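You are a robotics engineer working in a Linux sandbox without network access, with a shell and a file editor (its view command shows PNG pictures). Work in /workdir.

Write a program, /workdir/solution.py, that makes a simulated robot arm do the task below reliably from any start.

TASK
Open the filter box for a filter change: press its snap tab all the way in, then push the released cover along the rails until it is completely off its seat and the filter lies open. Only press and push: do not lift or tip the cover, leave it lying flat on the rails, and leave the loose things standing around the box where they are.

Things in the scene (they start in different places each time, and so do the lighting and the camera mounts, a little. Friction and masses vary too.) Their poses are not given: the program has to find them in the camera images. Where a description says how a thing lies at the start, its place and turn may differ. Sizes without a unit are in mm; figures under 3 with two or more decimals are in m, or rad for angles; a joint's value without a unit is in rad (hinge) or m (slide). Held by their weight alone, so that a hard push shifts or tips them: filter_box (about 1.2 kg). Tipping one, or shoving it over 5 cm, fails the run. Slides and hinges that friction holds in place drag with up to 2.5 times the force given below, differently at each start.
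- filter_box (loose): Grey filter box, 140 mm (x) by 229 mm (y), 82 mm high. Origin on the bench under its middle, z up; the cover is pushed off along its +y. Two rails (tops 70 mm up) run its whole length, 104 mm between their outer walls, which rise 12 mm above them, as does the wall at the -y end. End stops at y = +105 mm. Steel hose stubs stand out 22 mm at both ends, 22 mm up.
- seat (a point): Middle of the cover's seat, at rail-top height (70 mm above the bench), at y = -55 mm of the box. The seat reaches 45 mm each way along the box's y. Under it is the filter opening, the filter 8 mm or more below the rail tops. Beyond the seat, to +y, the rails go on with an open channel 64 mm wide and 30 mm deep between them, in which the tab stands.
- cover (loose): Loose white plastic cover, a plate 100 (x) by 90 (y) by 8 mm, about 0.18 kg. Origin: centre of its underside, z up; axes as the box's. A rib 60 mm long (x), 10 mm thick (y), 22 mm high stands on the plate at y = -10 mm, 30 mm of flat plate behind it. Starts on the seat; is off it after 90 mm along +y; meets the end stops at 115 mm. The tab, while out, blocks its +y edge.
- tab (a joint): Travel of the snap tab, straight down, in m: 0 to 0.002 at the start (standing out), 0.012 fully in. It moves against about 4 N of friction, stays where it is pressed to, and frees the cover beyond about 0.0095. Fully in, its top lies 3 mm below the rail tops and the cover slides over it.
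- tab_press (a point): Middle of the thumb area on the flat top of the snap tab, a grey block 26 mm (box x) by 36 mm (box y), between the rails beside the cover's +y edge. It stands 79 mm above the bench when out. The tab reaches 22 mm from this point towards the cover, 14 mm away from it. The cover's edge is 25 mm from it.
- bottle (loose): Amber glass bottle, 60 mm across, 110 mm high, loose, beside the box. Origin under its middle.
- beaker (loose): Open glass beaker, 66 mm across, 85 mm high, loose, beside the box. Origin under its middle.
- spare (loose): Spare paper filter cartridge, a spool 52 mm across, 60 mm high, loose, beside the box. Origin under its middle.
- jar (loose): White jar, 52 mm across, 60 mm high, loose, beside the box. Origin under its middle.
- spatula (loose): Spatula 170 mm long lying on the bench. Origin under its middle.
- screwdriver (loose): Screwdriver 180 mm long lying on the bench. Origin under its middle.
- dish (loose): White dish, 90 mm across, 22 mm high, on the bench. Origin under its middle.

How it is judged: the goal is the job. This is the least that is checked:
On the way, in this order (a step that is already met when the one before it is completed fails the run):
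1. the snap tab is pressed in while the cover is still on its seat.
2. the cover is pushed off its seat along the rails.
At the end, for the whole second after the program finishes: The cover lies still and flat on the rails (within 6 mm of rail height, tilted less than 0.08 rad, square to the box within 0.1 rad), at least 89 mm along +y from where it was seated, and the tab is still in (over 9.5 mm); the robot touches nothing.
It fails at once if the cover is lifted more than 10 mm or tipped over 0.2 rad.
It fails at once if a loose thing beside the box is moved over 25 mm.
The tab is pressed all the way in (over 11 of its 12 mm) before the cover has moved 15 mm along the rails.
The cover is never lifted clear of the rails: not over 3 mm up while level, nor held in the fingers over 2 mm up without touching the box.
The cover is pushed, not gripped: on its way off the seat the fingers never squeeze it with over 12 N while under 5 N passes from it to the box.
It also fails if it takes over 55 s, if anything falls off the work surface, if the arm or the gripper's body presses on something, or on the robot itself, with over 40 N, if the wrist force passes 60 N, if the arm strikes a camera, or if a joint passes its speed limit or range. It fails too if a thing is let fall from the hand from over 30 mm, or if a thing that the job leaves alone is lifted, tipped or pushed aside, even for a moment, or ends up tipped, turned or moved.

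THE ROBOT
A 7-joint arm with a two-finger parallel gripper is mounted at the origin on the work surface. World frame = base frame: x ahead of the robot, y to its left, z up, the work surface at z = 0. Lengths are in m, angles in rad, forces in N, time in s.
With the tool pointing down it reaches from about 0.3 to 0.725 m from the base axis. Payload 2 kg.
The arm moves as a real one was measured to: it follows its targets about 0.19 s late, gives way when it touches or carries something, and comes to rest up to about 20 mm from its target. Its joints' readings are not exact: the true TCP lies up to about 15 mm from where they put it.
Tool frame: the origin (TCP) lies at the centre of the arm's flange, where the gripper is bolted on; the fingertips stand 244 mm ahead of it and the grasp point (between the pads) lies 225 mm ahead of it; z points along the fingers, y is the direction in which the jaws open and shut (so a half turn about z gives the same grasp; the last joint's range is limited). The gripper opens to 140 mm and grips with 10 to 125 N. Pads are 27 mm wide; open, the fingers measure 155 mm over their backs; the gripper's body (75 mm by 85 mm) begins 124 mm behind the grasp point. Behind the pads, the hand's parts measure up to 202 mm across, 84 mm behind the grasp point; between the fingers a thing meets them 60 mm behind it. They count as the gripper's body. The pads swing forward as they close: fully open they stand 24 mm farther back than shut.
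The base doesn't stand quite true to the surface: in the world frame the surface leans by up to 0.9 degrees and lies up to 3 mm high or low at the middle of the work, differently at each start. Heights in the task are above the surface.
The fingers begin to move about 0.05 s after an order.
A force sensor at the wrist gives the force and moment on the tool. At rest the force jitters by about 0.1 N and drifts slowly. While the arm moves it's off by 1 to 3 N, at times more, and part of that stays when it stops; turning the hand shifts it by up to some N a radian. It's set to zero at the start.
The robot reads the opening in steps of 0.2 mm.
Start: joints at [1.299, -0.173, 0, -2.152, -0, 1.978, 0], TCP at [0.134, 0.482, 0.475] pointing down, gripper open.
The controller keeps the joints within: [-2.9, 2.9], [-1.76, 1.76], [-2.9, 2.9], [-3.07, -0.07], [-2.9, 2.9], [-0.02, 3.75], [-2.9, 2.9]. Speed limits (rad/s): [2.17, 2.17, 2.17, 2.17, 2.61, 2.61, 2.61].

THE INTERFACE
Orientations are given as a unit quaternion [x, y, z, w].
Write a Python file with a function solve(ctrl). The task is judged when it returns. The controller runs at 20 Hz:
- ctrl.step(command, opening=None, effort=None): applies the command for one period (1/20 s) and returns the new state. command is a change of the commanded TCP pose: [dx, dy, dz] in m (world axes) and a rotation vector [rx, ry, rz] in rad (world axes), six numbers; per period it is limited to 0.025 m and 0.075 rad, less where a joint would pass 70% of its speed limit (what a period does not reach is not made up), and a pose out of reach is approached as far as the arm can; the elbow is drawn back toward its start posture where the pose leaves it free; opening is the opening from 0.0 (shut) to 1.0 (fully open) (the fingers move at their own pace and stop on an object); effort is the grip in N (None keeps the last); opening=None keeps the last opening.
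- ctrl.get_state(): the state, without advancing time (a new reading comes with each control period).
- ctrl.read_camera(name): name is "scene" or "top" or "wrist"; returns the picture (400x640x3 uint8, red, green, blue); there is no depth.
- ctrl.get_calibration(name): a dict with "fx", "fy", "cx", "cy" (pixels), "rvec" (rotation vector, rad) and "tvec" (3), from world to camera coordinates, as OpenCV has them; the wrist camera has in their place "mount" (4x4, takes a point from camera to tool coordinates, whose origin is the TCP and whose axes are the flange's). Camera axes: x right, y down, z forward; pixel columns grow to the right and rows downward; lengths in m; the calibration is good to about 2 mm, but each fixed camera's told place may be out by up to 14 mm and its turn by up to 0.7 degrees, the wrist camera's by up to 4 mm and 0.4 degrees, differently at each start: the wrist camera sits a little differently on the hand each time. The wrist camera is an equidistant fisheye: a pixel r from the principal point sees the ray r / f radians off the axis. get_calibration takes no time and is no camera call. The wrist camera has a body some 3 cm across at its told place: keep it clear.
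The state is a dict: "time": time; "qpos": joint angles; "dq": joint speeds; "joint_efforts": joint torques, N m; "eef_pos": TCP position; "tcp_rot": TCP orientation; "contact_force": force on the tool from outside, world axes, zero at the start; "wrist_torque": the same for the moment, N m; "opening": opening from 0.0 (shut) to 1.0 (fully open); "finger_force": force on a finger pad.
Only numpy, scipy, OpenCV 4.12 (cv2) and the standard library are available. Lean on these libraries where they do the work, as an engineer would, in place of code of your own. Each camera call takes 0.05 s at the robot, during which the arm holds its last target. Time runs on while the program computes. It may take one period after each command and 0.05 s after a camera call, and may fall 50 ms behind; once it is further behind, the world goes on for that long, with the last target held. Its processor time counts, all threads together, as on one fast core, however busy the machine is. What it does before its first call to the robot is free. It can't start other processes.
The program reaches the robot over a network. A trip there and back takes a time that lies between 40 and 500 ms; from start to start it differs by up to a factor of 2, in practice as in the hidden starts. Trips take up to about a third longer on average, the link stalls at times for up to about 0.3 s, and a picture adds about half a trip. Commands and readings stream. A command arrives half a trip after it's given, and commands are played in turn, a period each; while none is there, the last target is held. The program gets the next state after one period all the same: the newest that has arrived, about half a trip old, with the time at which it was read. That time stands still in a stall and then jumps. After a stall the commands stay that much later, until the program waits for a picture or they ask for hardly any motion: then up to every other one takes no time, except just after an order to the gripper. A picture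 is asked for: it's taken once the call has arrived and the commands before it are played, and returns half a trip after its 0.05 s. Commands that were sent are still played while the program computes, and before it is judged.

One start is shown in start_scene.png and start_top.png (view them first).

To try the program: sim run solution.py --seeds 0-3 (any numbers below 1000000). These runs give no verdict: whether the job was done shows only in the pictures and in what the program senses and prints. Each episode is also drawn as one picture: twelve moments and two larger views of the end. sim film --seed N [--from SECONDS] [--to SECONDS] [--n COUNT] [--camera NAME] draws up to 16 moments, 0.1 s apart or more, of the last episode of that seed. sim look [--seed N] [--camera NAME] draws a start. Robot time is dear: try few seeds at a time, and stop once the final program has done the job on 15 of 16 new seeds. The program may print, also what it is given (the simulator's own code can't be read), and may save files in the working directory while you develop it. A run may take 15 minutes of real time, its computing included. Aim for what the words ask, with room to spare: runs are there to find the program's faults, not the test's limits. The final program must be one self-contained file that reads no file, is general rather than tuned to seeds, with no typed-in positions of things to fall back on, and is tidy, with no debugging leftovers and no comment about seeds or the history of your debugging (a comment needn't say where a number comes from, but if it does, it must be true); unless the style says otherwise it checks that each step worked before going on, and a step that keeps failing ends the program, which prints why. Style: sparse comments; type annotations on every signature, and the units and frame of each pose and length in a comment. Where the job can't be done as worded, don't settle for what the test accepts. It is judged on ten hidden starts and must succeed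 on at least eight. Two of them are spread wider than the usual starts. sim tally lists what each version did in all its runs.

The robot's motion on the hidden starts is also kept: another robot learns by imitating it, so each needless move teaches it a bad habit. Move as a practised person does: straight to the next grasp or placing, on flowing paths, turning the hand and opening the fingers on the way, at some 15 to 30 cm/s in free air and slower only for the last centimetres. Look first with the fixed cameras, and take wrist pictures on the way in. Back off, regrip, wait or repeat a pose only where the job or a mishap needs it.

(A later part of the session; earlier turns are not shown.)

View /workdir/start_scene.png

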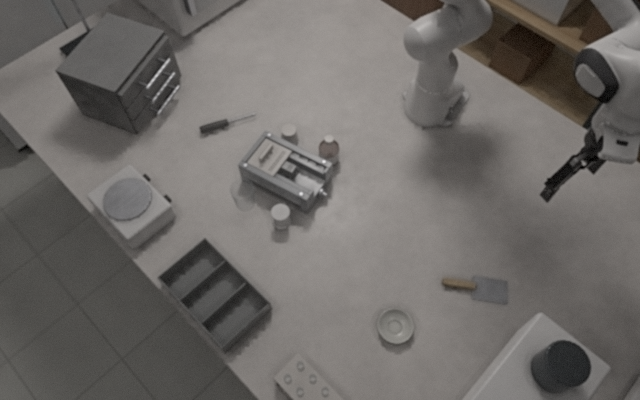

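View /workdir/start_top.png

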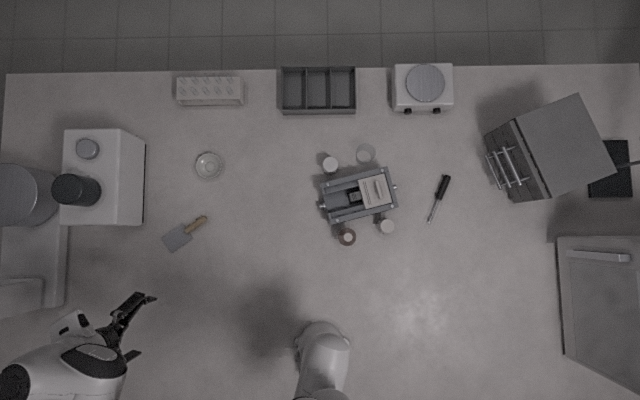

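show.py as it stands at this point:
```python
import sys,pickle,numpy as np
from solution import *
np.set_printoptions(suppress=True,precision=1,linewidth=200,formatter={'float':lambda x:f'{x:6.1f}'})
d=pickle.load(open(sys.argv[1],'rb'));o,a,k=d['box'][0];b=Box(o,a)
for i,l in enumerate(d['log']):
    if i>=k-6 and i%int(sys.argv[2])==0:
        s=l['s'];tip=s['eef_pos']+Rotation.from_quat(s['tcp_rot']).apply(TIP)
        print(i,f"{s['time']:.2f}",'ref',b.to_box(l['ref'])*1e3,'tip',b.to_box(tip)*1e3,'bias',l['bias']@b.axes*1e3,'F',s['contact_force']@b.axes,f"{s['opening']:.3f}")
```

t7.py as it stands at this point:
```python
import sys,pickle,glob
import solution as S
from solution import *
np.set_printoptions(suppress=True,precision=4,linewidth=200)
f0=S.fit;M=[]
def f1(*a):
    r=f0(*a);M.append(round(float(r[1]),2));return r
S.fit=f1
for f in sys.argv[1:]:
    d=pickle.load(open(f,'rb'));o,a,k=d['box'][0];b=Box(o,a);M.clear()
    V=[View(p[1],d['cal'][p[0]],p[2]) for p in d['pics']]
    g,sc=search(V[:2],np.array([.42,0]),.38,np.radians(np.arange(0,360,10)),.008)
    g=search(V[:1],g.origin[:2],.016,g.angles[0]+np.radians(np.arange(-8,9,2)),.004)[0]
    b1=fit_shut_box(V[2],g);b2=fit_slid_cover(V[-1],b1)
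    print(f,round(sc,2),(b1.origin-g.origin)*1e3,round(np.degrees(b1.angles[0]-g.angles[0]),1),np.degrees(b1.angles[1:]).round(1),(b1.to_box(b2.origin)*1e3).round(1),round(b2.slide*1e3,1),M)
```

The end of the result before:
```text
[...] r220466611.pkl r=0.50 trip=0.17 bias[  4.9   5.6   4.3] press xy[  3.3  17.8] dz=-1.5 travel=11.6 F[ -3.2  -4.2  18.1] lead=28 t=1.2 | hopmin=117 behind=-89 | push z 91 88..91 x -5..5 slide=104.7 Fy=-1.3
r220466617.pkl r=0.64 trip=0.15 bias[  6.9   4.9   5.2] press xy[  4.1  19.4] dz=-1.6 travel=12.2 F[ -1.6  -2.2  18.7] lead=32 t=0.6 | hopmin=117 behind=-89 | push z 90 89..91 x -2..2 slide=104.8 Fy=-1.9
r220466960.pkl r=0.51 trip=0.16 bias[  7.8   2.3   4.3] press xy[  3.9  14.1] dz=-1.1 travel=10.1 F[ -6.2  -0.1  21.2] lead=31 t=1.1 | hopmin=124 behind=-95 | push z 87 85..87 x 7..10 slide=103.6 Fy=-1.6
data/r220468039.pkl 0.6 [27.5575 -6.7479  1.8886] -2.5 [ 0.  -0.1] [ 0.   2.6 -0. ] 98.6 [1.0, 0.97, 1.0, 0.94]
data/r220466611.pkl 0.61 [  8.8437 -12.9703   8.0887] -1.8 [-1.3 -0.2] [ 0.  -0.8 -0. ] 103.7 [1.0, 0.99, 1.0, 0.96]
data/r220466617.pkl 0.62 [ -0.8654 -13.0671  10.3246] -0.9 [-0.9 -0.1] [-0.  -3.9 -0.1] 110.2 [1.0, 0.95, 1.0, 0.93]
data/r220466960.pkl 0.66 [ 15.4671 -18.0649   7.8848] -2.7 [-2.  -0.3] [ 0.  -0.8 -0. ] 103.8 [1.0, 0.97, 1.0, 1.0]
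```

```bash
cd /workdir; cat solution.py; sim film --seed 13 --from 4.5 --to 12 --n 16 --camera wrist
```

```text
"""Open the filter box: press its snap tab in, then push the cover off its seat.

Lengths are in m, angles in rad, forces in N, times in s. The world frame is the robot's
base frame. The box frame has its origin under the box, z up and +y along the push.
"tip" is the middle of the shut fingers' end.
"""
from collections import deque
from collections.abc import Callable
from dataclasses import dataclass, replace
from typing import Any

import cv2
import numpy as np
from scipy.ndimage import map_coordinates
from scipy.optimize import least_squares
from scipy.spatial.transform import Rotation

Array = np.ndarray
State = dict[str, Any]

# The box, in the box frame, m.
WALL_TOP, PLATE_TOP = 0.082, 0.078
TAB_Y, TAB_OUT, TAB_IN = 0.015, 0.079, 0.067
SEAT_Y, RIB_BACK_Y = -0.055, -0.070  # with the cover on its seat
# Edges from (x, y) to (x, y), with the brighter side on the left.
COVER_EDGES = [((-0.05, -0.1), (0.05, -0.1)), ((0.05, -0.1), (0.05, -0.01)),
               ((0.05, -0.01), (-0.05, -0.01)), ((-0.05, -0.01), (-0.05, -0.1))]
END_EDGES = [((0.07, -0.116), (-0.07, -0.116)),
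             ((-0.07, 0.113), (-0.032, 0.113)), ((0.032, 0.113), (0.07, 0.113))]
SKETCH_REACH = 0.155  # the box and a strip of bench lie within this radius

# The hand, in the tool frame, m.
TIP = np.array([0.0, 0.0, 0.244])
FINGER_THICKNESS = 0.0075
# What the shut hand covers of the wrist picture, px.
HAND_OUTLINE = np.array([(272, 206), (314, 206), (318, 246), (345, 250), (470, 350), (470, 400),
                         (65, 400), (65, 340), (222, 248), (248, 234), (264, 232)], np.int32)

# Tip heights in the box frame, and the cover's travel along its y, m.
LOOK_HEIGHT, HOP_HEIGHT, PUSH_HEIGHT, LEAVE_HEIGHT = 0.160, 0.122, 0.086, 0.150
SLIDE_GOAL, SLIDE_ENOUGH = 0.102, 0.093

TRAVEL_SPEED, NEAR_SPEED, PUSH_SPEED, CREEP_SPEED = 0.28, 0.16, 0.09, 0.03  # m/s
PRESS_SPEED, SQUEEZE_SPEED = 0.05, 0.018  # m/s
PRESS_FORCE = 15.0  # N, well over the tab's greatest friction of 10 N
GIVE_UP_FORCE, JAM_FORCE, GRIP_FORCE = 24.0, 5.0, 40.0  # N
TURN_SPEED = 1.2  # rad/s
PERIOD = 0.05  # s
RESPONSE_TIME = 0.52  # s from a change of the goal until the readings show it
TRIES = 3


class Failure(Exception):
    """A step of the job could not be done."""


@dataclass(frozen=True)
class Box:
    origin: Array  # world frame, m
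    angles: Array  # yaw about world z, then tilt about the box's own x and y, rad
    slide: float = 0.0  # the cover's travel from its seat along the box's y, m

    @property
    def axes(self) -> Array:
        return Rotation.from_euler("ZXY", self.angles).as_matrix()

    def to_world(self, points: Array) -> Array:
        """Box frame to world frame, m."""
        return points @ self.axes.T + self.origin

    def to_box(self, points: Array) -> Array:
        """World frame to box frame, m."""
        return (points - self.origin) @ self.axes

    def at(self, y: float, z: float) -> Array:
        """The world point (m) at y, z (box frame, m) over the box's centre line."""
        return self.to_world(np.array([0.0, y, z]))


def sample_edges(edges: list, height: float) -> tuple[Array, Array]:
    """Points along the edges at that height (box frame, m), and normals to the bright side."""
    points, normals = [], []
    for start, end in np.array(edges):
        length = np.linalg.norm(end - start)
        along = (end - start) / length
        for distance in np.arange(0.004, length - 0.003, 0.003):
            points.append([*(start + distance * along), height])
            normals.append([-along[1], along[0], 0.0])
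    return np.array(points), np.array(normals)


COVER_POINTS, COVER_NORMALS = sample_edges(COVER_EDGES, PLATE_TOP)
END_POINTS, END_NORMALS = sample_edges(END_EDGES, WALL_TOP)
NORMALS = np.vstack([COVER_NORMALS, END_NORMALS])
ON_COVER = np.arange(len(NORMALS)) < len(COVER_POINTS)


def edge_points(slide: float) -> Array:
    """All edge points (box frame, m) with the cover slid that far (m)."""
    return np.vstack([COVER_POINTS + [0.0, slide, 0.0], END_POINTS])


class View:
    """One picture together with its camera's pose."""

    def __init__(self, picture: Array, calibration: dict[str, Any], state: State) -> None:
        grey = cv2.cvtColor(picture, cv2.COLOR_RGB2GRAY).astype(np.float32)
        self.grey = cv2.GaussianBlur(grey * (0.7 / np.median(grey)), (0, 0), 0.7)
        self.clear = np.ones_like(grey)
        self.focal = np.array([calibration["fx"], calibration["fy"]])
        self.centre = np.array([calibration["cx"], calibration["cy"]])
        self.fisheye = "mount" in calibration
        self.pose = np.eye(4)  # world to camera, m
        if self.fisheye:
            tool = np.eye(4)  # tool to world, m
            tool[:3, :3] = Rotation.from_quat(state["tcp_rot"]).as_matrix()
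            tool[:3, 3] = state["eef_pos"]
            self.pose = np.linalg.inv(tool @ calibration["mount"])
            cv2.fillPoly(self.clear, [HAND_OUTLINE], 0)
        else:
            self.pose[:3, :3] = Rotation.from_rotvec(calibration["rvec"]).as_matrix()
            self.pose[:3, 3] = calibration["tvec"]

    def project(self, points: Array) -> Array:
        """World points (m) to pixels."""
        ray = points @ self.pose[:3, :3].T + self.pose[:3, 3]
        if self.fisheye:
            radius = np.maximum(np.hypot(ray[..., 0], ray[..., 1]), 1e-9)
            scale = np.arctan2(radius, ray[..., 2]) / radius
        else:
            scale = 1 / ray[..., 2]
        return ray[..., :2] * scale[..., None] * self.focal + self.centre

    def plan(self, xs: Array, ys: Array) -> tuple[Array, Array]:
        """The picture and its clear part on the grid xs, ys (world frame, m) at cover height."""
        x, y = np.meshgrid(xs, ys)
        pixels = self.project(np.dstack([x, y, np.full_like(x, PLATE_TOP)])).astype(np.float32)
        return (cv2.remap(self.grey, pixels, None, cv2.INTER_LINEAR),
                cv2.remap(self.clear, pixels, None, cv2.INTER_NEAREST))


def match(grey: Array, clear: Array, yaw: float, cell: float) -> Array:
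    """Score from 0 to 1 for the shut box at that yaw (world, rad) at each place of a plan
    view with that cell size (m): it must look like the sketch, with a dark frame round the cover."""
    half = round(SKETCH_REACH / cell)
    gx, gy = np.meshgrid(*[np.arange(-half, half + 1) * cell] * 2)
    x, y = np.cos(yaw) * gx + np.sin(yaw) * gy, np.cos(yaw) * gy - np.sin(yaw) * gx

    def patch(x0: float, x1: float, y0: float, y1: float) -> Array:
        """A rectangle in the box frame, m."""
        depth = np.min([x - x0, x1 - x, y - y0, y1 - y], axis=0)
        return np.clip(depth / cell + 0.5, 0, 1).astype(np.float32)

    def total(image: Array | float, kernel: Array) -> Array:
        return cv2.matchTemplate(image * clear, kernel, cv2.TM_CCORR)

    def mean_over(region: Array) -> Array:
        return total(grey, region) / np.maximum(total(1.0, region), 1)

    cover = patch(-0.05, 0.05, -0.1, -0.01)
    sketch = (0.35 * cover - 0.3 * patch(-0.07, 0.07, -0.116, 0.113)
              - 0.1 * patch(-0.032, 0.032, -0.01, 0.03))
    mask = patch(-0.084, 0.084, -0.128, 0.125)
    count = np.maximum(total(1.0, mask), 1)
    mean_grey, mean_sketch = total(grey, mask) / count, total(1.0, sketch * mask) / count
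    var_grey = np.maximum(total(grey**2, mask) / count - mean_grey**2, 1e-3)
    var_sketch = np.maximum(total(1.0, sketch**2 * mask) / count - mean_sketch**2, 1e-3)
    covariance = total(grey, sketch * mask) / count - mean_grey * mean_sketch
    likeness = np.maximum(covariance / np.sqrt(var_grey * var_sketch), 0)

    frame = [patch(-0.066, -0.054, -0.1, 0.0), patch(0.054, 0.066, -0.1, 0.0),
             patch(-0.05, 0.05, -0.113, -0.103), patch(-0.05, 0.05, -0.005, 0.02)]
    brightest = np.max([mean_over(band) for band in frame], axis=0)
    contrast = 1 - brightest / np.maximum(mean_over(cover), 0.3)
    return likeness * np.clip(contrast / 0.15, 0, 1) * (count > 0.5 * mask.sum())


def search(views: list[View], around: Array, reach: float, yaws: Array,
           cell: float) -> tuple[Box, float]:
    """The best pose of the shut box and its score, within reach (m) of around (world x, y, m)
    on a grid of that cell size (m). The first view places the box, the others confirm it."""
    half, span = round(SKETCH_REACH / cell), round(reach / cell)
    grid = np.arange(-half - span, half + span + 1) * cell
    plans = [view.plan(around[0] + grid, around[1] + grid) for view in views]
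    disagreement = np.ones((2 * round(0.04 / cell) + 1,) * 2, np.uint8)
    found = []
    for yaw in yaws:
        first, *others = [match(*plan, yaw, cell) for plan in plans]
        scores = np.mean([first] + [cv2.dilate(other, disagreement) for other in others], axis=0)
        _, score, _, place = cv2.minMaxLoc(scores)
        origin = np.append(around + (np.array(place) - span) * cell, 0.0)
        found.append((Box(origin, np.array([yaw, 0.0, 0.0])), score))
    return max(found, key=lambda entry: entry[1])


def probe_edges(view: View, box: Box, offsets: Array) -> tuple[Array, Array, Array, Array]:
    """For each edge point: its pixel, the unit normal there, the rise in brightness at the
    offsets (px) along that normal, and whether the hand hides none of them."""
    points = edge_points(box.slide)
    pixels = view.project(box.to_world(points))
    along = view.project(box.to_world(points + 0.001 * np.cross(NORMALS, [0, 0, 1]))) - pixels
    across = along[:, ::-1] * [1, -1] / np.linalg.norm(along, axis=1, keepdims=True)
    probes = (pixels[:, None] + offsets[:, None] * across[:, None]).T[::-1]
    profile = map_coordinates(view.grey, probes, order=1, mode="nearest").T
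    clear = map_coordinates(view.clear, probes, order=0).T.all(axis=1)
    return pixels, across, np.gradient(profile, offsets, axis=1), clear


def fit(view: View, box: Box, used: Array, reaches: tuple[int, ...],
        slack: list[float]) -> tuple[Box, float]:
    """Fit the box to the used edge points, looking reaches (px) far in turn; also the share met.
    slack says how far the origin (m), the angles (rad) and the slide (m) may be off."""
    def moved(step: Array) -> Box:
        change = step * slack
        return Box(box.origin + change[:3], box.angles + change[3:6], box.slide + change[6])

    def misfit(step: Array) -> Array:
        trial = moved(step)
        off = view.project(trial.to_world(edge_points(trial.slide))) - target
        return np.sum(off * across, axis=1)[seen]

    def cost_terms(step: Array) -> Array:
        off = misfit(step)
        return np.append(off / (1 + 4 * off**2) ** 0.25, step)

    step = np.zeros(len(slack))
    for reach in reaches:
        offsets = np.arange(-reach, reach + 0.1, 0.25)
        pixels, across, slope, clear = probe_edges(view, moved(step), offsets)
        target = pixels + offsets[slope.argmax(axis=1), None] * across
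        seen = used & clear & (slope.max(axis=1) > 0.015)
        step = least_squares(cost_terms, step, max_nfev=10).x
    met = np.sum(np.abs(misfit(step)) < 1.5)
    return moved(step), met / max(np.sum(used & clear), 40)


def edge_strength(view: View, box: Box, used: Array) -> float:
    """How clearly the picture shows those of the used edges that lie across the rails, 0 to 1."""
    _, _, slope, clear = probe_edges(view, box, np.arange(-2.0, 2.1))
    rise = np.clip(slope.max(axis=1) / 0.05, 0, 1)
    sides = [used & clear & (NORMALS[:, 1] == sign) for sign in (1, -1)]
    return float(np.mean([rise[side].sum() / max(side.sum(), 1) for side in sides]))


def fit_shut_box(view: View, guess: Box) -> Box | None:
    """The pose of the shut box in a wrist picture, if it shows there."""
    yaws = guess.angles[0] + np.radians(np.arange(-12, 13, 4))
    box, _ = search([view], guess.origin[:2], 0.06, yaws, 0.005)
    box, cover_met = fit(view, box, ON_COVER, (10, 5), [0.02, 0.02, 0.02, 0.1, 0.002, 0.002, 0])
    box, all_met = fit(view, box, np.ones_like(ON_COVER), (5, 4, 2),
                       [0.02, 0.02, 0.02, 0.1, 0.02, 0.005, 0.001])
    return box if cover_met > 0.75 and all_met > 0.6 else None


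def fit_slid_cover(view: View, box: Box) -> Box | None:
    """The box with its cover's present travel, if the wrist picture shows the cover on it."""
    slid = [replace(box, slide=slide) for slide in np.arange(0.0, 0.12, 0.002)]
    cover = max(slid, key=lambda trial: edge_strength(view, trial, ON_COVER))
    cover, cover_met = fit(view, cover, ON_COVER, (7, 3), [0.005, 0.005, 0.005, 0.05, 0, 0, 0])

    def ends_score(y: float) -> float:
        """For the box shifted by y (box frame, m); of two alike, the smaller shift wins."""
        return edge_strength(view, replace(box, origin=box.at(y, 0.0)), ~ON_COVER) - 10 * abs(y)

    ends = replace(box, origin=box.at(max(np.arange(-0.01, 0.04, 0.002), key=ends_score), 0.0))
    ends, ends_met = fit(view, ends, ~ON_COVER, (4, 2), [0.002, 0.002, 0.002, 0.02, 0, 0, 0])
    slide = ends.to_box(cover.at(SEAT_Y + cover.slide, PLATE_TOP))[1] - SEAT_Y
    seen = Box(np.append(ends.origin[:2], box.origin[2]), ends.angles, slide)
    return seen if cover_met > 0.75 and ends_met > 0.25 else None


class Arm:
    """Leads the tip along paths with rounded corners, the hand pointing down and shut."""

    BLEND = np.hanning(10)[1:-1] / np.hanning(10).sum()

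    def __init__(self, ctrl: Any) -> None:
        self.ctrl = ctrl
        self.state: State = ctrl.get_state()
        self.flange = np.array(self.state["eef_pos"])  # as commanded, world frame, m
        self.facing = Rotation.from_quat(self.state["tcp_rot"])  # as commanded, world frame
        self.goal = self.tip  # world frame, m
        self.yaw = float(self.facing.as_euler("ZYX")[0])  # of the tool's x, world frame, rad
        self.path = deque([np.append(self.goal, self.yaw)] * len(self.BLEND), len(self.BLEND))
        self.bias = np.zeros(3)  # added to the goal, world frame, m
        self.forces = deque([np.zeros(3)], 3)  # the latest readings, world axes, N
        self.rest_force = np.zeros(3)  # the reading at the last picture, world axes, N

    @property
    def tip(self) -> Array:
        """The tip as last read, world frame, m."""
        return self.state["eef_pos"] + Rotation.from_quat(self.state["tcp_rot"]).apply(TIP)

    @property
    def force(self) -> Array:
        """The contact force on the tool without the spikes of impacts, world axes, N."""
        return np.median(self.forces, axis=0) - self.rest_force

    def step(self) -> None:
        self.path.append(np.append(self.goal, self.yaw))
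        pose = self.BLEND @ np.array(self.path)  # tip (m) and yaw (rad), world frame
        facing = Rotation.from_euler("ZX", [pose[3], np.pi])
        flange = pose[:3] + self.bias - facing.apply(TIP)
        command = np.append(flange - self.flange, (facing * self.facing.inv()).as_rotvec())
        state = self.ctrl.step(command, opening=0.0, effort=GRIP_FORCE)
        if state["time"] > self.state["time"]:
            self.forces.append(state["contact_force"])
        self.state, self.flange, self.facing = state, flange, facing

    def glide(self, points: list[Array], speed: float, yaw: float | None = None,
              until: Callable[[], bool] | None = None) -> bool:
        """Go through the points (world frame, m) at that speed (m/s), turning to yaw (world, rad),
        and flow on into the next move. True if the until test cut the move short."""
        corners = np.array([self.goal, *points])
        distances = np.append(0, np.cumsum(np.linalg.norm(np.diff(corners, axis=0), axis=1)))
        turn = 0.0 if yaw is None else yaw - self.yaw
        count = max(1, round(max(distances[-1] / speed, abs(turn) / TURN_SPEED) / PERIOD))
        for distance in np.linspace(0, distances[-1], count + 1)[1:]:
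            if until is not None and until():
                return True
            self.goal = np.array([np.interp(distance, distances, axis) for axis in corners.T])
            self.yaw += turn / count
            self.step()
        return False

    def hold(self, periods: int) -> None:
        for _ in range(periods):
            self.step()

    def look(self, camera: str) -> View:
        picture = self.ctrl.read_camera(camera)
        self.state = self.ctrl.get_state()
        self.rest_force = np.array(self.state["contact_force"])
        return View(picture, self.ctrl.get_calibration(camera), self.state)

    def look_from_hand(self) -> View:
        """Let the move run out and take a wrist picture."""
        self.hold(len(self.BLEND) + 3)
        return self.look("wrist")

    def learn_bias(self) -> None:
        """At rest in free air: make up for the tip's present miss in all later moves."""
        self.bias = self.bias + self.goal - self.tip
        self.goal = self.tip
        self.path.extend([np.append(self.goal, self.yaw)] * len(self.BLEND))


def hand_yaw(box: Box, near: float) -> float:
    """Of the tool's two yaws with the jaws along the rails, the one closer to near (world, rad)."""
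    return float(near + (box.angles[0] - near + np.pi / 2) % np.pi - np.pi / 2)


def find_box(arm: Arm) -> Box:
    """The box's rough pose from the fixed cameras, searched for wherever the arm reaches."""
    for _ in range(TRIES):
        views = [arm.look("top"), arm.look("scene")]
        box, score = search(views, np.array([0.42, 0.0]), 0.38, np.radians(np.arange(0, 360, 10)), 0.008)
        if score > 0.35:
            yaws = box.angles[0] + np.radians(np.arange(-8, 9, 2))
            return search(views[:1], box.origin[:2], 0.016, yaws, 0.004)[0]
    raise Failure("the fixed cameras do not show the shut box")


def travel(arm: Arm, box: Box) -> None:
    """Carry the tip from the start to above the tab, shutting and turning the hand on the way."""
    above = box.at(TAB_Y, LOOK_HEIGHT + 0.04)
    above += 0.025 * (arm.goal - above) / np.linalg.norm(arm.goal - above)
    middle = (arm.goal + above) / 2
    middle[:2] *= max(1.0, 0.4 / np.linalg.norm(middle[:2]))  # keep clear of the base
    bearing = np.arctan2(box.origin[1], box.origin[0])
    arm.glide([middle, above], TRAVEL_SPEED, hand_yaw(box, bearing))


def locate_closely(arm: Arm, box: Box) -> Box:
    """The shut box's pose as the wrist camera sees it from over the tab."""
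    for attempt in range(TRIES):
        arm.glide([box.at(TAB_Y, LOOK_HEIGHT + 0.03 * attempt)], NEAR_SPEED)
        seen = fit_shut_box(arm.look_from_hand(), box)
        if seen is not None:
            return seen
        print("the wrist picture does not fit the shut box")
    raise Failure("the wrist camera does not show the shut box where it was expected")


def press_tab(arm: Arm, box: Box) -> Box | None:
    """Press the tab to its stop and lift off it. Returns the box with its height corrected
    by the touch, or None if the tip did not bear on the stop."""
    def tab_is_in() -> bool:
        x, y, z = box.to_box(arm.tip)  # box frame, m
        on_stop = abs(x) < 0.012 and abs(y - TAB_Y) < 0.012 and -0.01 < z - TAB_IN < 0.007
        return on_stop and arm.force[2] > PRESS_FORCE

    def enough() -> bool:
        return tab_is_in() or arm.force[2] > GIVE_UP_FORCE

    arm.glide([box.at(TAB_Y, TAB_OUT + 0.022)], NEAR_SPEED, hand_yaw(box, arm.yaw))
    arm.glide([box.at(TAB_Y, TAB_OUT + 0.004)], PUSH_SPEED, until=enough)
    # The arm gives way, so the goal runs below the stop to build up the force.
    arm.glide([box.at(TAB_Y, TAB_IN - 0.018)], PRESS_SPEED, until=enough)
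    arm.glide([box.at(TAB_Y, TAB_IN - 0.06)], SQUEEZE_SPEED, until=enough)
    pressed, height = tab_is_in(), box.to_box(arm.tip)[2]
    print(f"pressed with {arm.force[2]:.1f} N, the tip {1000 * height:.1f} mm above the bench")
    arm.glide([box.at(TAB_Y, TAB_OUT + 0.012)], NEAR_SPEED)
    return replace(box, origin=box.origin + [0.0, 0.0, height - TAB_IN]) if pressed else None


def release_cover(arm: Arm, box: Box) -> Box:
    """Press the tab in, aiming afresh after a miss; returns the box's pose."""
    for attempt in range(TRIES):
        if attempt:
            box = locate_closely(arm, box)
        pressed = press_tab(arm, box)
        if pressed is not None:
            return pressed
        print("the tip did not reach the tab's stop")
    raise Failure("the tab does not go all the way in")


def push_cover(arm: Arm, box: Box) -> None:
    """Hop over the rib, push the cover off its seat and lift away from it."""
    def tip_y() -> float:
        return box.to_box(arm.tip)[1]

    def jammed() -> bool:
        return (free_force - arm.force) @ box.axes[:, 1] > JAM_FORCE

    def far_enough() -> bool:
        return tip_y() + CREEP_SPEED * RESPONSE_TIME > end or jammed()

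    # The tip's y in the box frame, m.
    on_rib = RIB_BACK_Y - FINGER_THICKNESS
    behind, end = on_rib + box.slide - 0.018, on_rib + SLIDE_GOAL
    risen = max(box.to_box(arm.goal)[1] - 0.03, behind)

    arm.glide([box.at(risen, HOP_HEIGHT), box.at(behind, HOP_HEIGHT),
               box.at(behind, PUSH_HEIGHT)], NEAR_SPEED)
    arm.hold(len(arm.BLEND) - 1)  # the lagging arm must be down before it meets the rib
    free_force = arm.force
    arm.glide([box.at(end - 0.022, PUSH_HEIGHT)], PUSH_SPEED, until=jammed)
    arm.glide([box.at(end + 0.018, PUSH_HEIGHT)], CREEP_SPEED, until=far_enough)
    if jammed():
        print("the cover jams")
        end = tip_y()
        arm.glide([box.at(end, PUSH_HEIGHT)], TRAVEL_SPEED)
    else:
        arm.hold(len(arm.BLEND) - 2)
    arm.glide([box.at(end - 0.014, PUSH_HEIGHT + 0.008), box.at(end - 0.022, LEAVE_HEIGHT)],
              NEAR_SPEED)


def check_cover(arm: Arm, box: Box) -> Box:
    """The box with its cover's travel as the wrist camera sees it."""
    for attempt in range(TRIES):
        if attempt:
            arm.glide([arm.goal + [0.0, 0.0, 0.03]], NEAR_SPEED)
        seen = fit_slid_cover(arm.look_from_hand(), box)
        if seen is not None:
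            print(f"the cover lies {1000 * seen.slide:.1f} mm along the rails")
            return seen
        print("the wrist picture does not fit the cover on the rails")
    raise Failure("the wrist camera does not show the cover lying on the rails")


def open_box(arm: Arm) -> None:
    box = find_box(arm)
    travel(arm, box)
    box = locate_closely(arm, box)
    arm.learn_bias()
    box = release_cover(arm, box)
    for attempt in range(TRIES):
        if attempt and box.slide < 0.008:  # the tab may still block the cover
            box = release_cover(arm, locate_closely(arm, box))
        push_cover(arm, box)
        box = check_cover(arm, box)
        if box.slide > SLIDE_ENOUGH:
            return
    raise Failure("the cover does not come off its seat")


def solve(ctrl: Any) -> None:
    try:
        open_box(Arm(ctrl))
        print("done: the tab is in and the filter lies open")
    except Failure as failure:
        print(f"stopped: {failure}")
picture: /workdir/pics/part_0_13.png
```

View /workdir/pics/part_0_13.png

```bash
cd /workdir; python3 show.py data/r220466617.pkl 3 | cut -c1-75,100-
```

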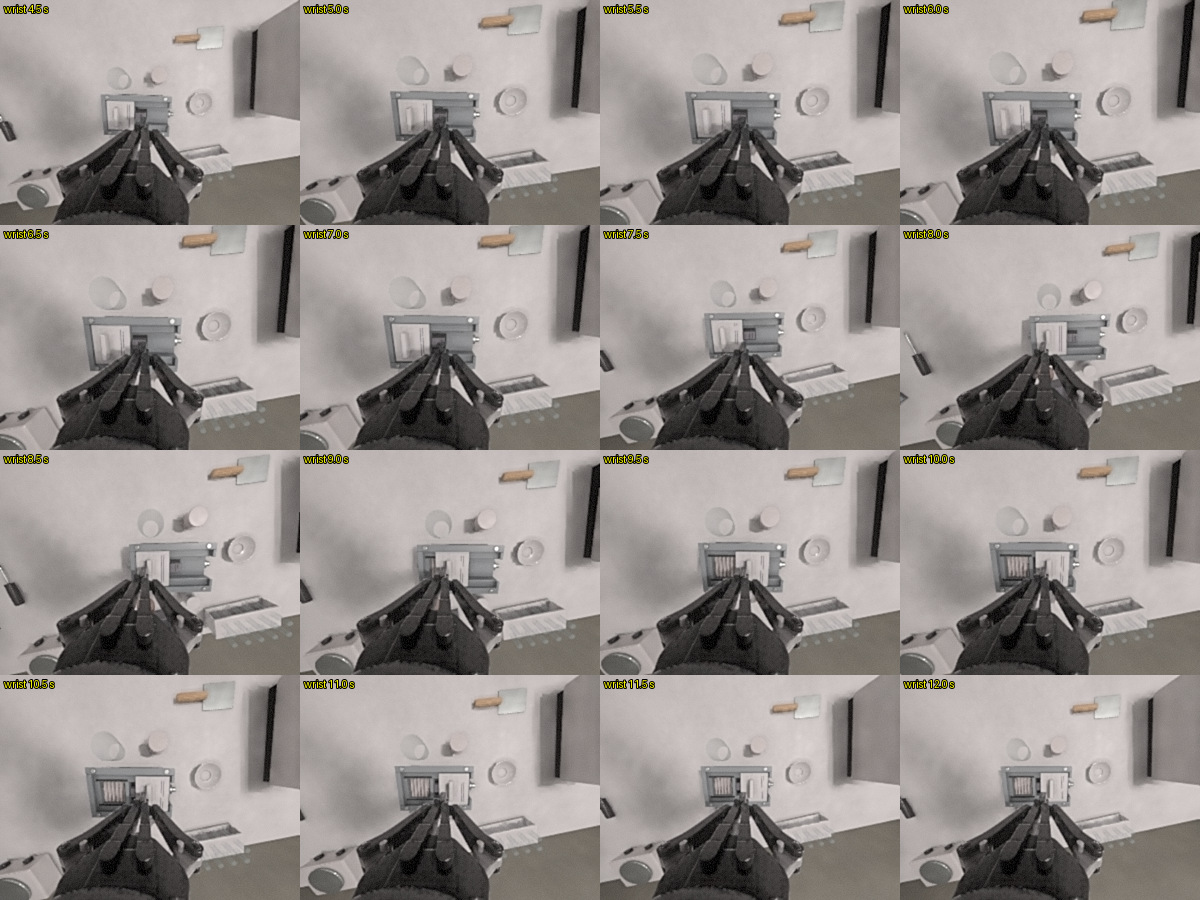

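```text
51 3.41 ref [  -2.6   25.4  150.1] tip [ -20.0   20.2  172.5] bias [   0.0     1.1    0.1] 0.000
54 3.56 ref [  -2.6   25.4  150.1] tip [ -12.0   15.3  154.5] bias [   0.0     1.3   -0.6] 0.000
57 4.09 ref [  -7.8   18.9  143.7] tip [  -6.8   20.0  146.2] bias [   5.4     1.4    0.2] 0.000
60 4.24 ref [  -5.8   17.9  132.8] tip [  -6.7   20.1  146.2] bias [   5.4     1.4    0.3] 0.000
63 4.39 ref [  -2.2   16.1  112.3] tip [  -7.3   20.7  145.8] bias [   5.4     1.4    0.5] 0.000
66 4.53 ref [  -0.2   15.1   94.7] tip [  -6.2   21.1  142.8] bias [   5.4     1.7    1.1] 0.000
69 4.69 ref [  -0.0   15.0   82.7] tip [  -0.7   20.1  128.2] bias [   5.4     1.2    1.2] 0.000
72 4.83 ref [   0.0   15.0   74.5] tip [   3.0   18.0  107.7] bias [   5.4     1.4   -0.3] 0.000
75 4.99 ref [   0.0   15.0   67.2] tip [   4.2   17.5   89.1] bias [   5.4     1.2   -0.4] 0.000
78 5.14 ref [  -0.0   15.0   59.9] tip [   4.0   18.5   79.5] bias [   5.4     1.6   -0.1] 0.000
81 5.29 ref [   0.0   15.0   52.9] tip [   4.0   18.9   76.8] bias [   5.4     0.5    5.1] 0.000
84 5.44 ref [   0.0   15.0   47.9] tip [   3.9   19.0   75.0] bias [   5.4     0.2    5.3] 0.000
87 5.59 ref [   0.0   15.0   45.0] tip [   3.9   19.1   70.7] bias [   5.4     0.2    5.7] 0.000
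90 5.74 ref [   0.0   15.0   42.3] tip [   4.1   19.4   65.4] bias [   5.4    -0.7   18.8] 0.000
93 5.89 ref [   0.0   15.0   39.6] tip [   4.1   19.4   65.4] bias [   5.4    -1.7   13.3] 0.000
96 6.04 ref [   0.0   15.0   36.9] tip [   4.0   19.3   65.3] bias [   5.4    -1.2   14.3] 0.000
99 6.19 ref [   0.0   15.0   34.3] tip [   4.0   19.3   65.3] bias [   5.4    -1.2   15.7] 0.000
102 6.34 ref [   0.0   15.0   35.6] tip [   4.1   19.3   65.2] bias [   5.41   -1.3   17.3] 0.000
105 6.49 ref [   0.0   15.0   52.8] tip [   4.1   19.3   65.2] bias [   5.43   -1.7   18.6] 0.000
108 6.64 ref [  -0.0   14.2   77.7] tip [   4.1   19.3   65.3] bias [   5.49   -1.2   15.1] 0.000
111 6.78 ref [  -0.0    5.7   98.9] tip [   4.2   19.4   65.8] bias [   5.41   -0.7    5.4] 0.000
114 6.94 ref [  -0.0  -11.3  114.0] tip [   5.4   21.3   68.6] bias [   5.44    2.2   -1.5] 0.000
117 7.09 ref [  -0.0  -32.7  120.0] tip [   8.6   22.2   81.2] bias [   5.43    1.3   -0.1] 0.000
120 7.24 ref [  -0.0  -56.4  120.3] tip [   9.9   17.4   94.3] bias [   5.46    2.5    0.2] 0.000
123 7.39 ref [  -0.0  -79.5  119.6] tip [  13.4    4.5  109.3] bias [   5.43    1.7    0.6] 0.000
126 7.54 ref [  -0.0  -93.6  109.9] tip [  17.6  -15.1  119.5] bias [   5.46    1.9    1.6] 0.000
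129 7.69 ref [  -0.0  -95.8   91.7] tip [  17.0  -39.8  121.0] bias [   5.41    1.8    0.2] 0.000
132 7.84 ref [  -0.0  -95.8   84.5] tip [  13.8  -64.7  119.1] bias [   5.47    1.6    0.5] 0.000
135 7.99 ref [  -0.0  -95.2   84.3] tip [  10.9  -81.9  112.3] bias [   5.46   -0.0    1.0] 0.000
138 8.14 ref [  -0.0  -88.5   84.3] tip [   7.0  -87.7   98.3] bias [   5.44    1.3   -0.2] 0.000
141 8.29 ref [  -0.0  -75.7   84.3] tip [   3.0  -88.7   89.2] bias [   5.42    1.7   -0.5] 0.000
144 8.44 ref [  -0.0  -62.3   84.3] tip [   2.1  -87.2   88.0] bias [   5.42    1.6    0.3] 0.000
147 8.58 ref [  -0.0  -48.9   84.3] tip [   0.9  -82.8   88.1] bias [   5.46    0.5    0.1] -0.000
150 8.73 ref [  -0.0  -35.5   84.3] tip [  -1.2  -74.7   88.4] bias [   5.45   -0.0    0.3] -0.000
153 8.89 ref [  -0.0  -22.1   84.3] tip [  -1.6  -62.6   88.8] bias [   5.46   -0.4    0.8] -0.000
156 9.04 ref [  -0.0   -8.7   84.3] tip [  -0.9  -48.8   89.1] bias [   5.45    0.6    0.5] -0.000
159 9.18 ref [  -0.0    2.0   84.3] tip [  -0.0  -35.0   89.3] bias [   5.49    0.4    1.0] -0.000
162 9.33 ref [  -0.0    7.7   84.3] tip [   1.4  -20.7   89.3] bias [   5.49    0.1    0.7] -0.000
165 9.49 ref [  -0.0   12.2   84.3] tip [   2.0   -6.5   88.8] bias [   5.46    0.3    1.1] -0.000
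168 9.64 ref [  -0.0   16.6   84.3] tip [   2.1    4.6   88.4] bias [   5.49    0.7    1.3] -0.000
171 9.79 ref [  -0.0   21.0   84.3] tip [   2.3   11.3   88.0] bias [   5.48    0.5    1.6] -0.000
174 9.94 ref [  -0.0   24.1   84.3] tip [   2.4   14.9   87.8] bias [   5.47    0.3    1.3] -0.000
177 10.09 ref [  -0.0   24.6   84.4] tip [   2.4   18.5   87.8] bias [   5..6    0.1    1.1] -0.000
180 10.24 ref [  -0.0   19.0   88.5] tip [   2.3   22.8   88.0] bias [   5..7    0.3    1.3] -0.000
183 10.39 ref [  -0.0    9.7  104.8] tip [   2.3   26.3   88.0] bias [   5..4    0.1    1.5] -0.000
186 10.53 ref [  -0.0    5.4  128.0] tip [   2.4   27.3   88.0] bias [   5..5    0.4    0.7] -0.000
189 10.69 ref [  -0.0    3.0  144.9] tip [   2.7   27.1   88.6] bias [   5..9    1.4   -0.4] -0.000
192 10.84 ref [  -0.0    2.5  148.3] tip [   5.4   24.6   97.0] bias [   5..4    1.9   -1.6] -0.000
195 10.99 ref [  -0.0    2.5  148.3] tip [   7.7   20.3  118.2] bias [   5..9    0.9   -0.4] -0.000
```

```bash
cd /workdir; python3 - <<'E'
s=open('solution.py').read()
def rep(a,b):
    global s
    assert s.count(a)==1,a
    s=s.replace(a,b)
rep('''        self.path.append(np.append(self.goal, self.yaw))
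''','''        self.path.append(np.append(self.goal + self.bias, self.yaw))
''')
rep("flange = pose[:3] + self.bias - facing.apply(TIP)","flange = pose[:3] - facing.apply(TIP)")
rep('''        self.goal = self.tip
        self.path.extend([np.append(self.goal, self.yaw)] * len(self.BLEND))
''','''        self.goal = self.tip
''')
rep('''        self.path = deque(''','''        # The latest aims, blended into the command: tip (m) and yaw (rad), world frame.
        self.path = deque(''')
rep("np.array(self.path)  # tip (m) and yaw (rad), world frame","np.array(self.path)")
rep("| None = None) -> bool:","| None = None) -> None:")
rep("and flow on into the next move. True if the until test cut the move short.","or until the test holds, and flow on into the next move.")
rep("                return True\n","                return\n")
rep("            self.step()\n        return False\n","            self.step()\n")
rep('''    pressed, height = tab_is_in(), box.to_box(arm.tip)[2]
    print(f"pressed with {arm.force[2]:.1f} N, the tip {1000 * height:.1f} mm above the bench")
''','''    pressed, height = tab_is_in(), box.to_box(arm.tip)[2]  # box frame, m
    print(f"pressed with {arm.force[2]:.1f} N, the tip {1000 * height:.1f} mm above the bench")
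    if not pressed:
        arm.bias = arm.bias + box.at(TAB_Y, height) - arm.tip
''')
rep('''        box, score = search(views, np.array([0.42, 0.0]), 0.38, np.radians(np.arange(0, 360, 10)), 0.008)
''','''        yaws = np.radians(np.arange(0, 360, 10))
        box, score = search(views, WORKSPACE_MIDDLE, WORKSPACE_REACH, yaws, 0.008)
''')
rep("# The hand, in the tool frame, m.","""# The square of bench that is searched for the box, world frame, m.
WORKSPACE_MIDDLE, WORKSPACE_REACH = np.array([0.42, 0.0]), 0.38

# The hand, in the tool frame, m.""")
rep("from the fixed cameras, searched for wherever the arm reaches.","from the fixed cameras.")
rep("LOOK_HEIGHT + 0.04)\n","LOOK_HEIGHT + 0.04)  # world frame, m\n")
rep("middle = (arm.goal + above) / 2\n","middle = (arm.goal + above) / 2  # world frame, m\n")
rep("box.origin[0])\n    arm.glide","box.origin[0])  # world frame, rad\n    arm.glide")
rep("    def tip_y() -> float:\n        return box.to_box(arm.tip)[1]\n","    def tip_y() -> float:\n        return box.to_box(arm.tip)[1]  # box frame, m\n")
rep("    free_force = arm.force\n","    free_force = arm.force  # world axes, N\n")
rep("if attempt and box.slide < 0.008:  # the tab may still block the cover","if attempt and box.slide < SLIDE_BLOCKED:")
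rep("SLIDE_GOAL, SLIDE_ENOUGH = 0.102, 0.093","SLIDE_GOAL, SLIDE_ENOUGH, SLIDE_BLOCKED = 0.102, 0.093, 0.008")
rep("arm.glide([arm.goal + [0.0, 0.0, 0.03]], NEAR_SPEED)","arm.glide([arm.goal + [0.0, 0.0, 0.03]], NEAR_SPEED)  # world frame, m")
rep("PLATE_TOP))[1] - SEAT_Y\n","PLATE_TOP))[1] - SEAT_Y  # box frame, m\n")
open('solution.py','w').write(s)
E
python3 -c "import solution"; sim run solution.py --seeds 100-107 | grep -v drawn
```

```text
seed 100: ran (12.5 s, 0.46 s of it while the program computed)
  peaks (forces smoothed over 0.04 s; joint_speed as a share of its limit): {'wrist_N': 21.89, 'joint_speed': 0.21}
  printed:
    pressed with 15.7 N, the tip 67.3 mm above the bench
    the cover lies 101.9 mm along the rails
    done: the tab is in and the filter lies open
seed 101: ran (8.12 s, 0.54 s of it while the program computed)
  peaks (forces smoothed over 0.04 s; joint_speed as a share of its limit): {'wrist_N': 2.38, 'joint_speed': 0.58}
  printed:
    the wrist picture does not fit the shut box
    the wrist picture does not fit the shut box
    the wrist picture does not fit the shut box
    stopped: the wrist camera does not show the shut box where it was expected
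seed 102: ran (12.69 s, 0.45 s of it while the program computed)
  peaks (forces smoothed over 0.04 s; joint_speed as a share of its limit): {'wrist_N': 22.6, 'joint_speed': 0.21}
  printed:
    pressed with 17.4 N, the tip 70.4 mm above the bench
    the cover lies 104.5 mm along the rails
    done: the tab is in and the filter lies open
seed 103: ran (12.77 s, 0.39 s of it while the program computed)
  peaks (forces smoothed over 0.04 s; joint_speed as a share of its limit): {'wrist_N': 19.56, 'joint_speed': 0.23}
  printed:
    pressed with 15.1 N, the tip 68.8 mm above the bench
    the cover lies 102.7 mm along the rails
    done: the tab is in and the filter lies open
seed 104: ran (12.37 s, 0.44 s of it while the program computed)
  peaks (forces smoothed over 0.04 s; joint_speed as a share of its limit): {'wrist_N': 19.79, 'joint_speed': 0.18}
  printed:
    pressed with 15.3 N, the tip 65.5 mm above the bench
    the cover lies 103.2 mm along the rails
    done: the tab is in and the filter lies open
seed 105: ran (12.19 s, 0.38 s of it while the program computed)
  peaks (forces smoothed over 0.04 s; joint_speed as a share of its limit): {'wrist_N': 18.65, 'joint_speed': 0.25}
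  printed:
    pressed with 15.3 N, the tip 66.2 mm above the bench
    the cover lies 107.6 mm along the rails
    done: the tab is in and the filter lies open
seed 106: ran (12.88 s, 0.39 s of it while the program computed)
  peaks (forces smoothed over 0.04 s; joint_speed as a share of its limit): {'wrist_N': 19.64, 'joint_speed': 0.27}
  printed:
    pressed with 15.3 N, the tip 66.6 mm above the bench
    the cover lies 100.4 mm along the rails
    done: the tab is in and the filter lies open
seed 107: ran (12.22 s, 0.41 s of it while the program computed)
  peaks (forces smoothed over 0.04 s; joint_speed as a share of its limit): {'wrist_N': 19.36, 'joint_speed': 0.24}
  printed:
    pressed with 15.9 N, the tip 69.0 mm above the bench
    the cover lies 99.3 mm along the rails
    done: the tab is in and the filter lies open
8 run
```

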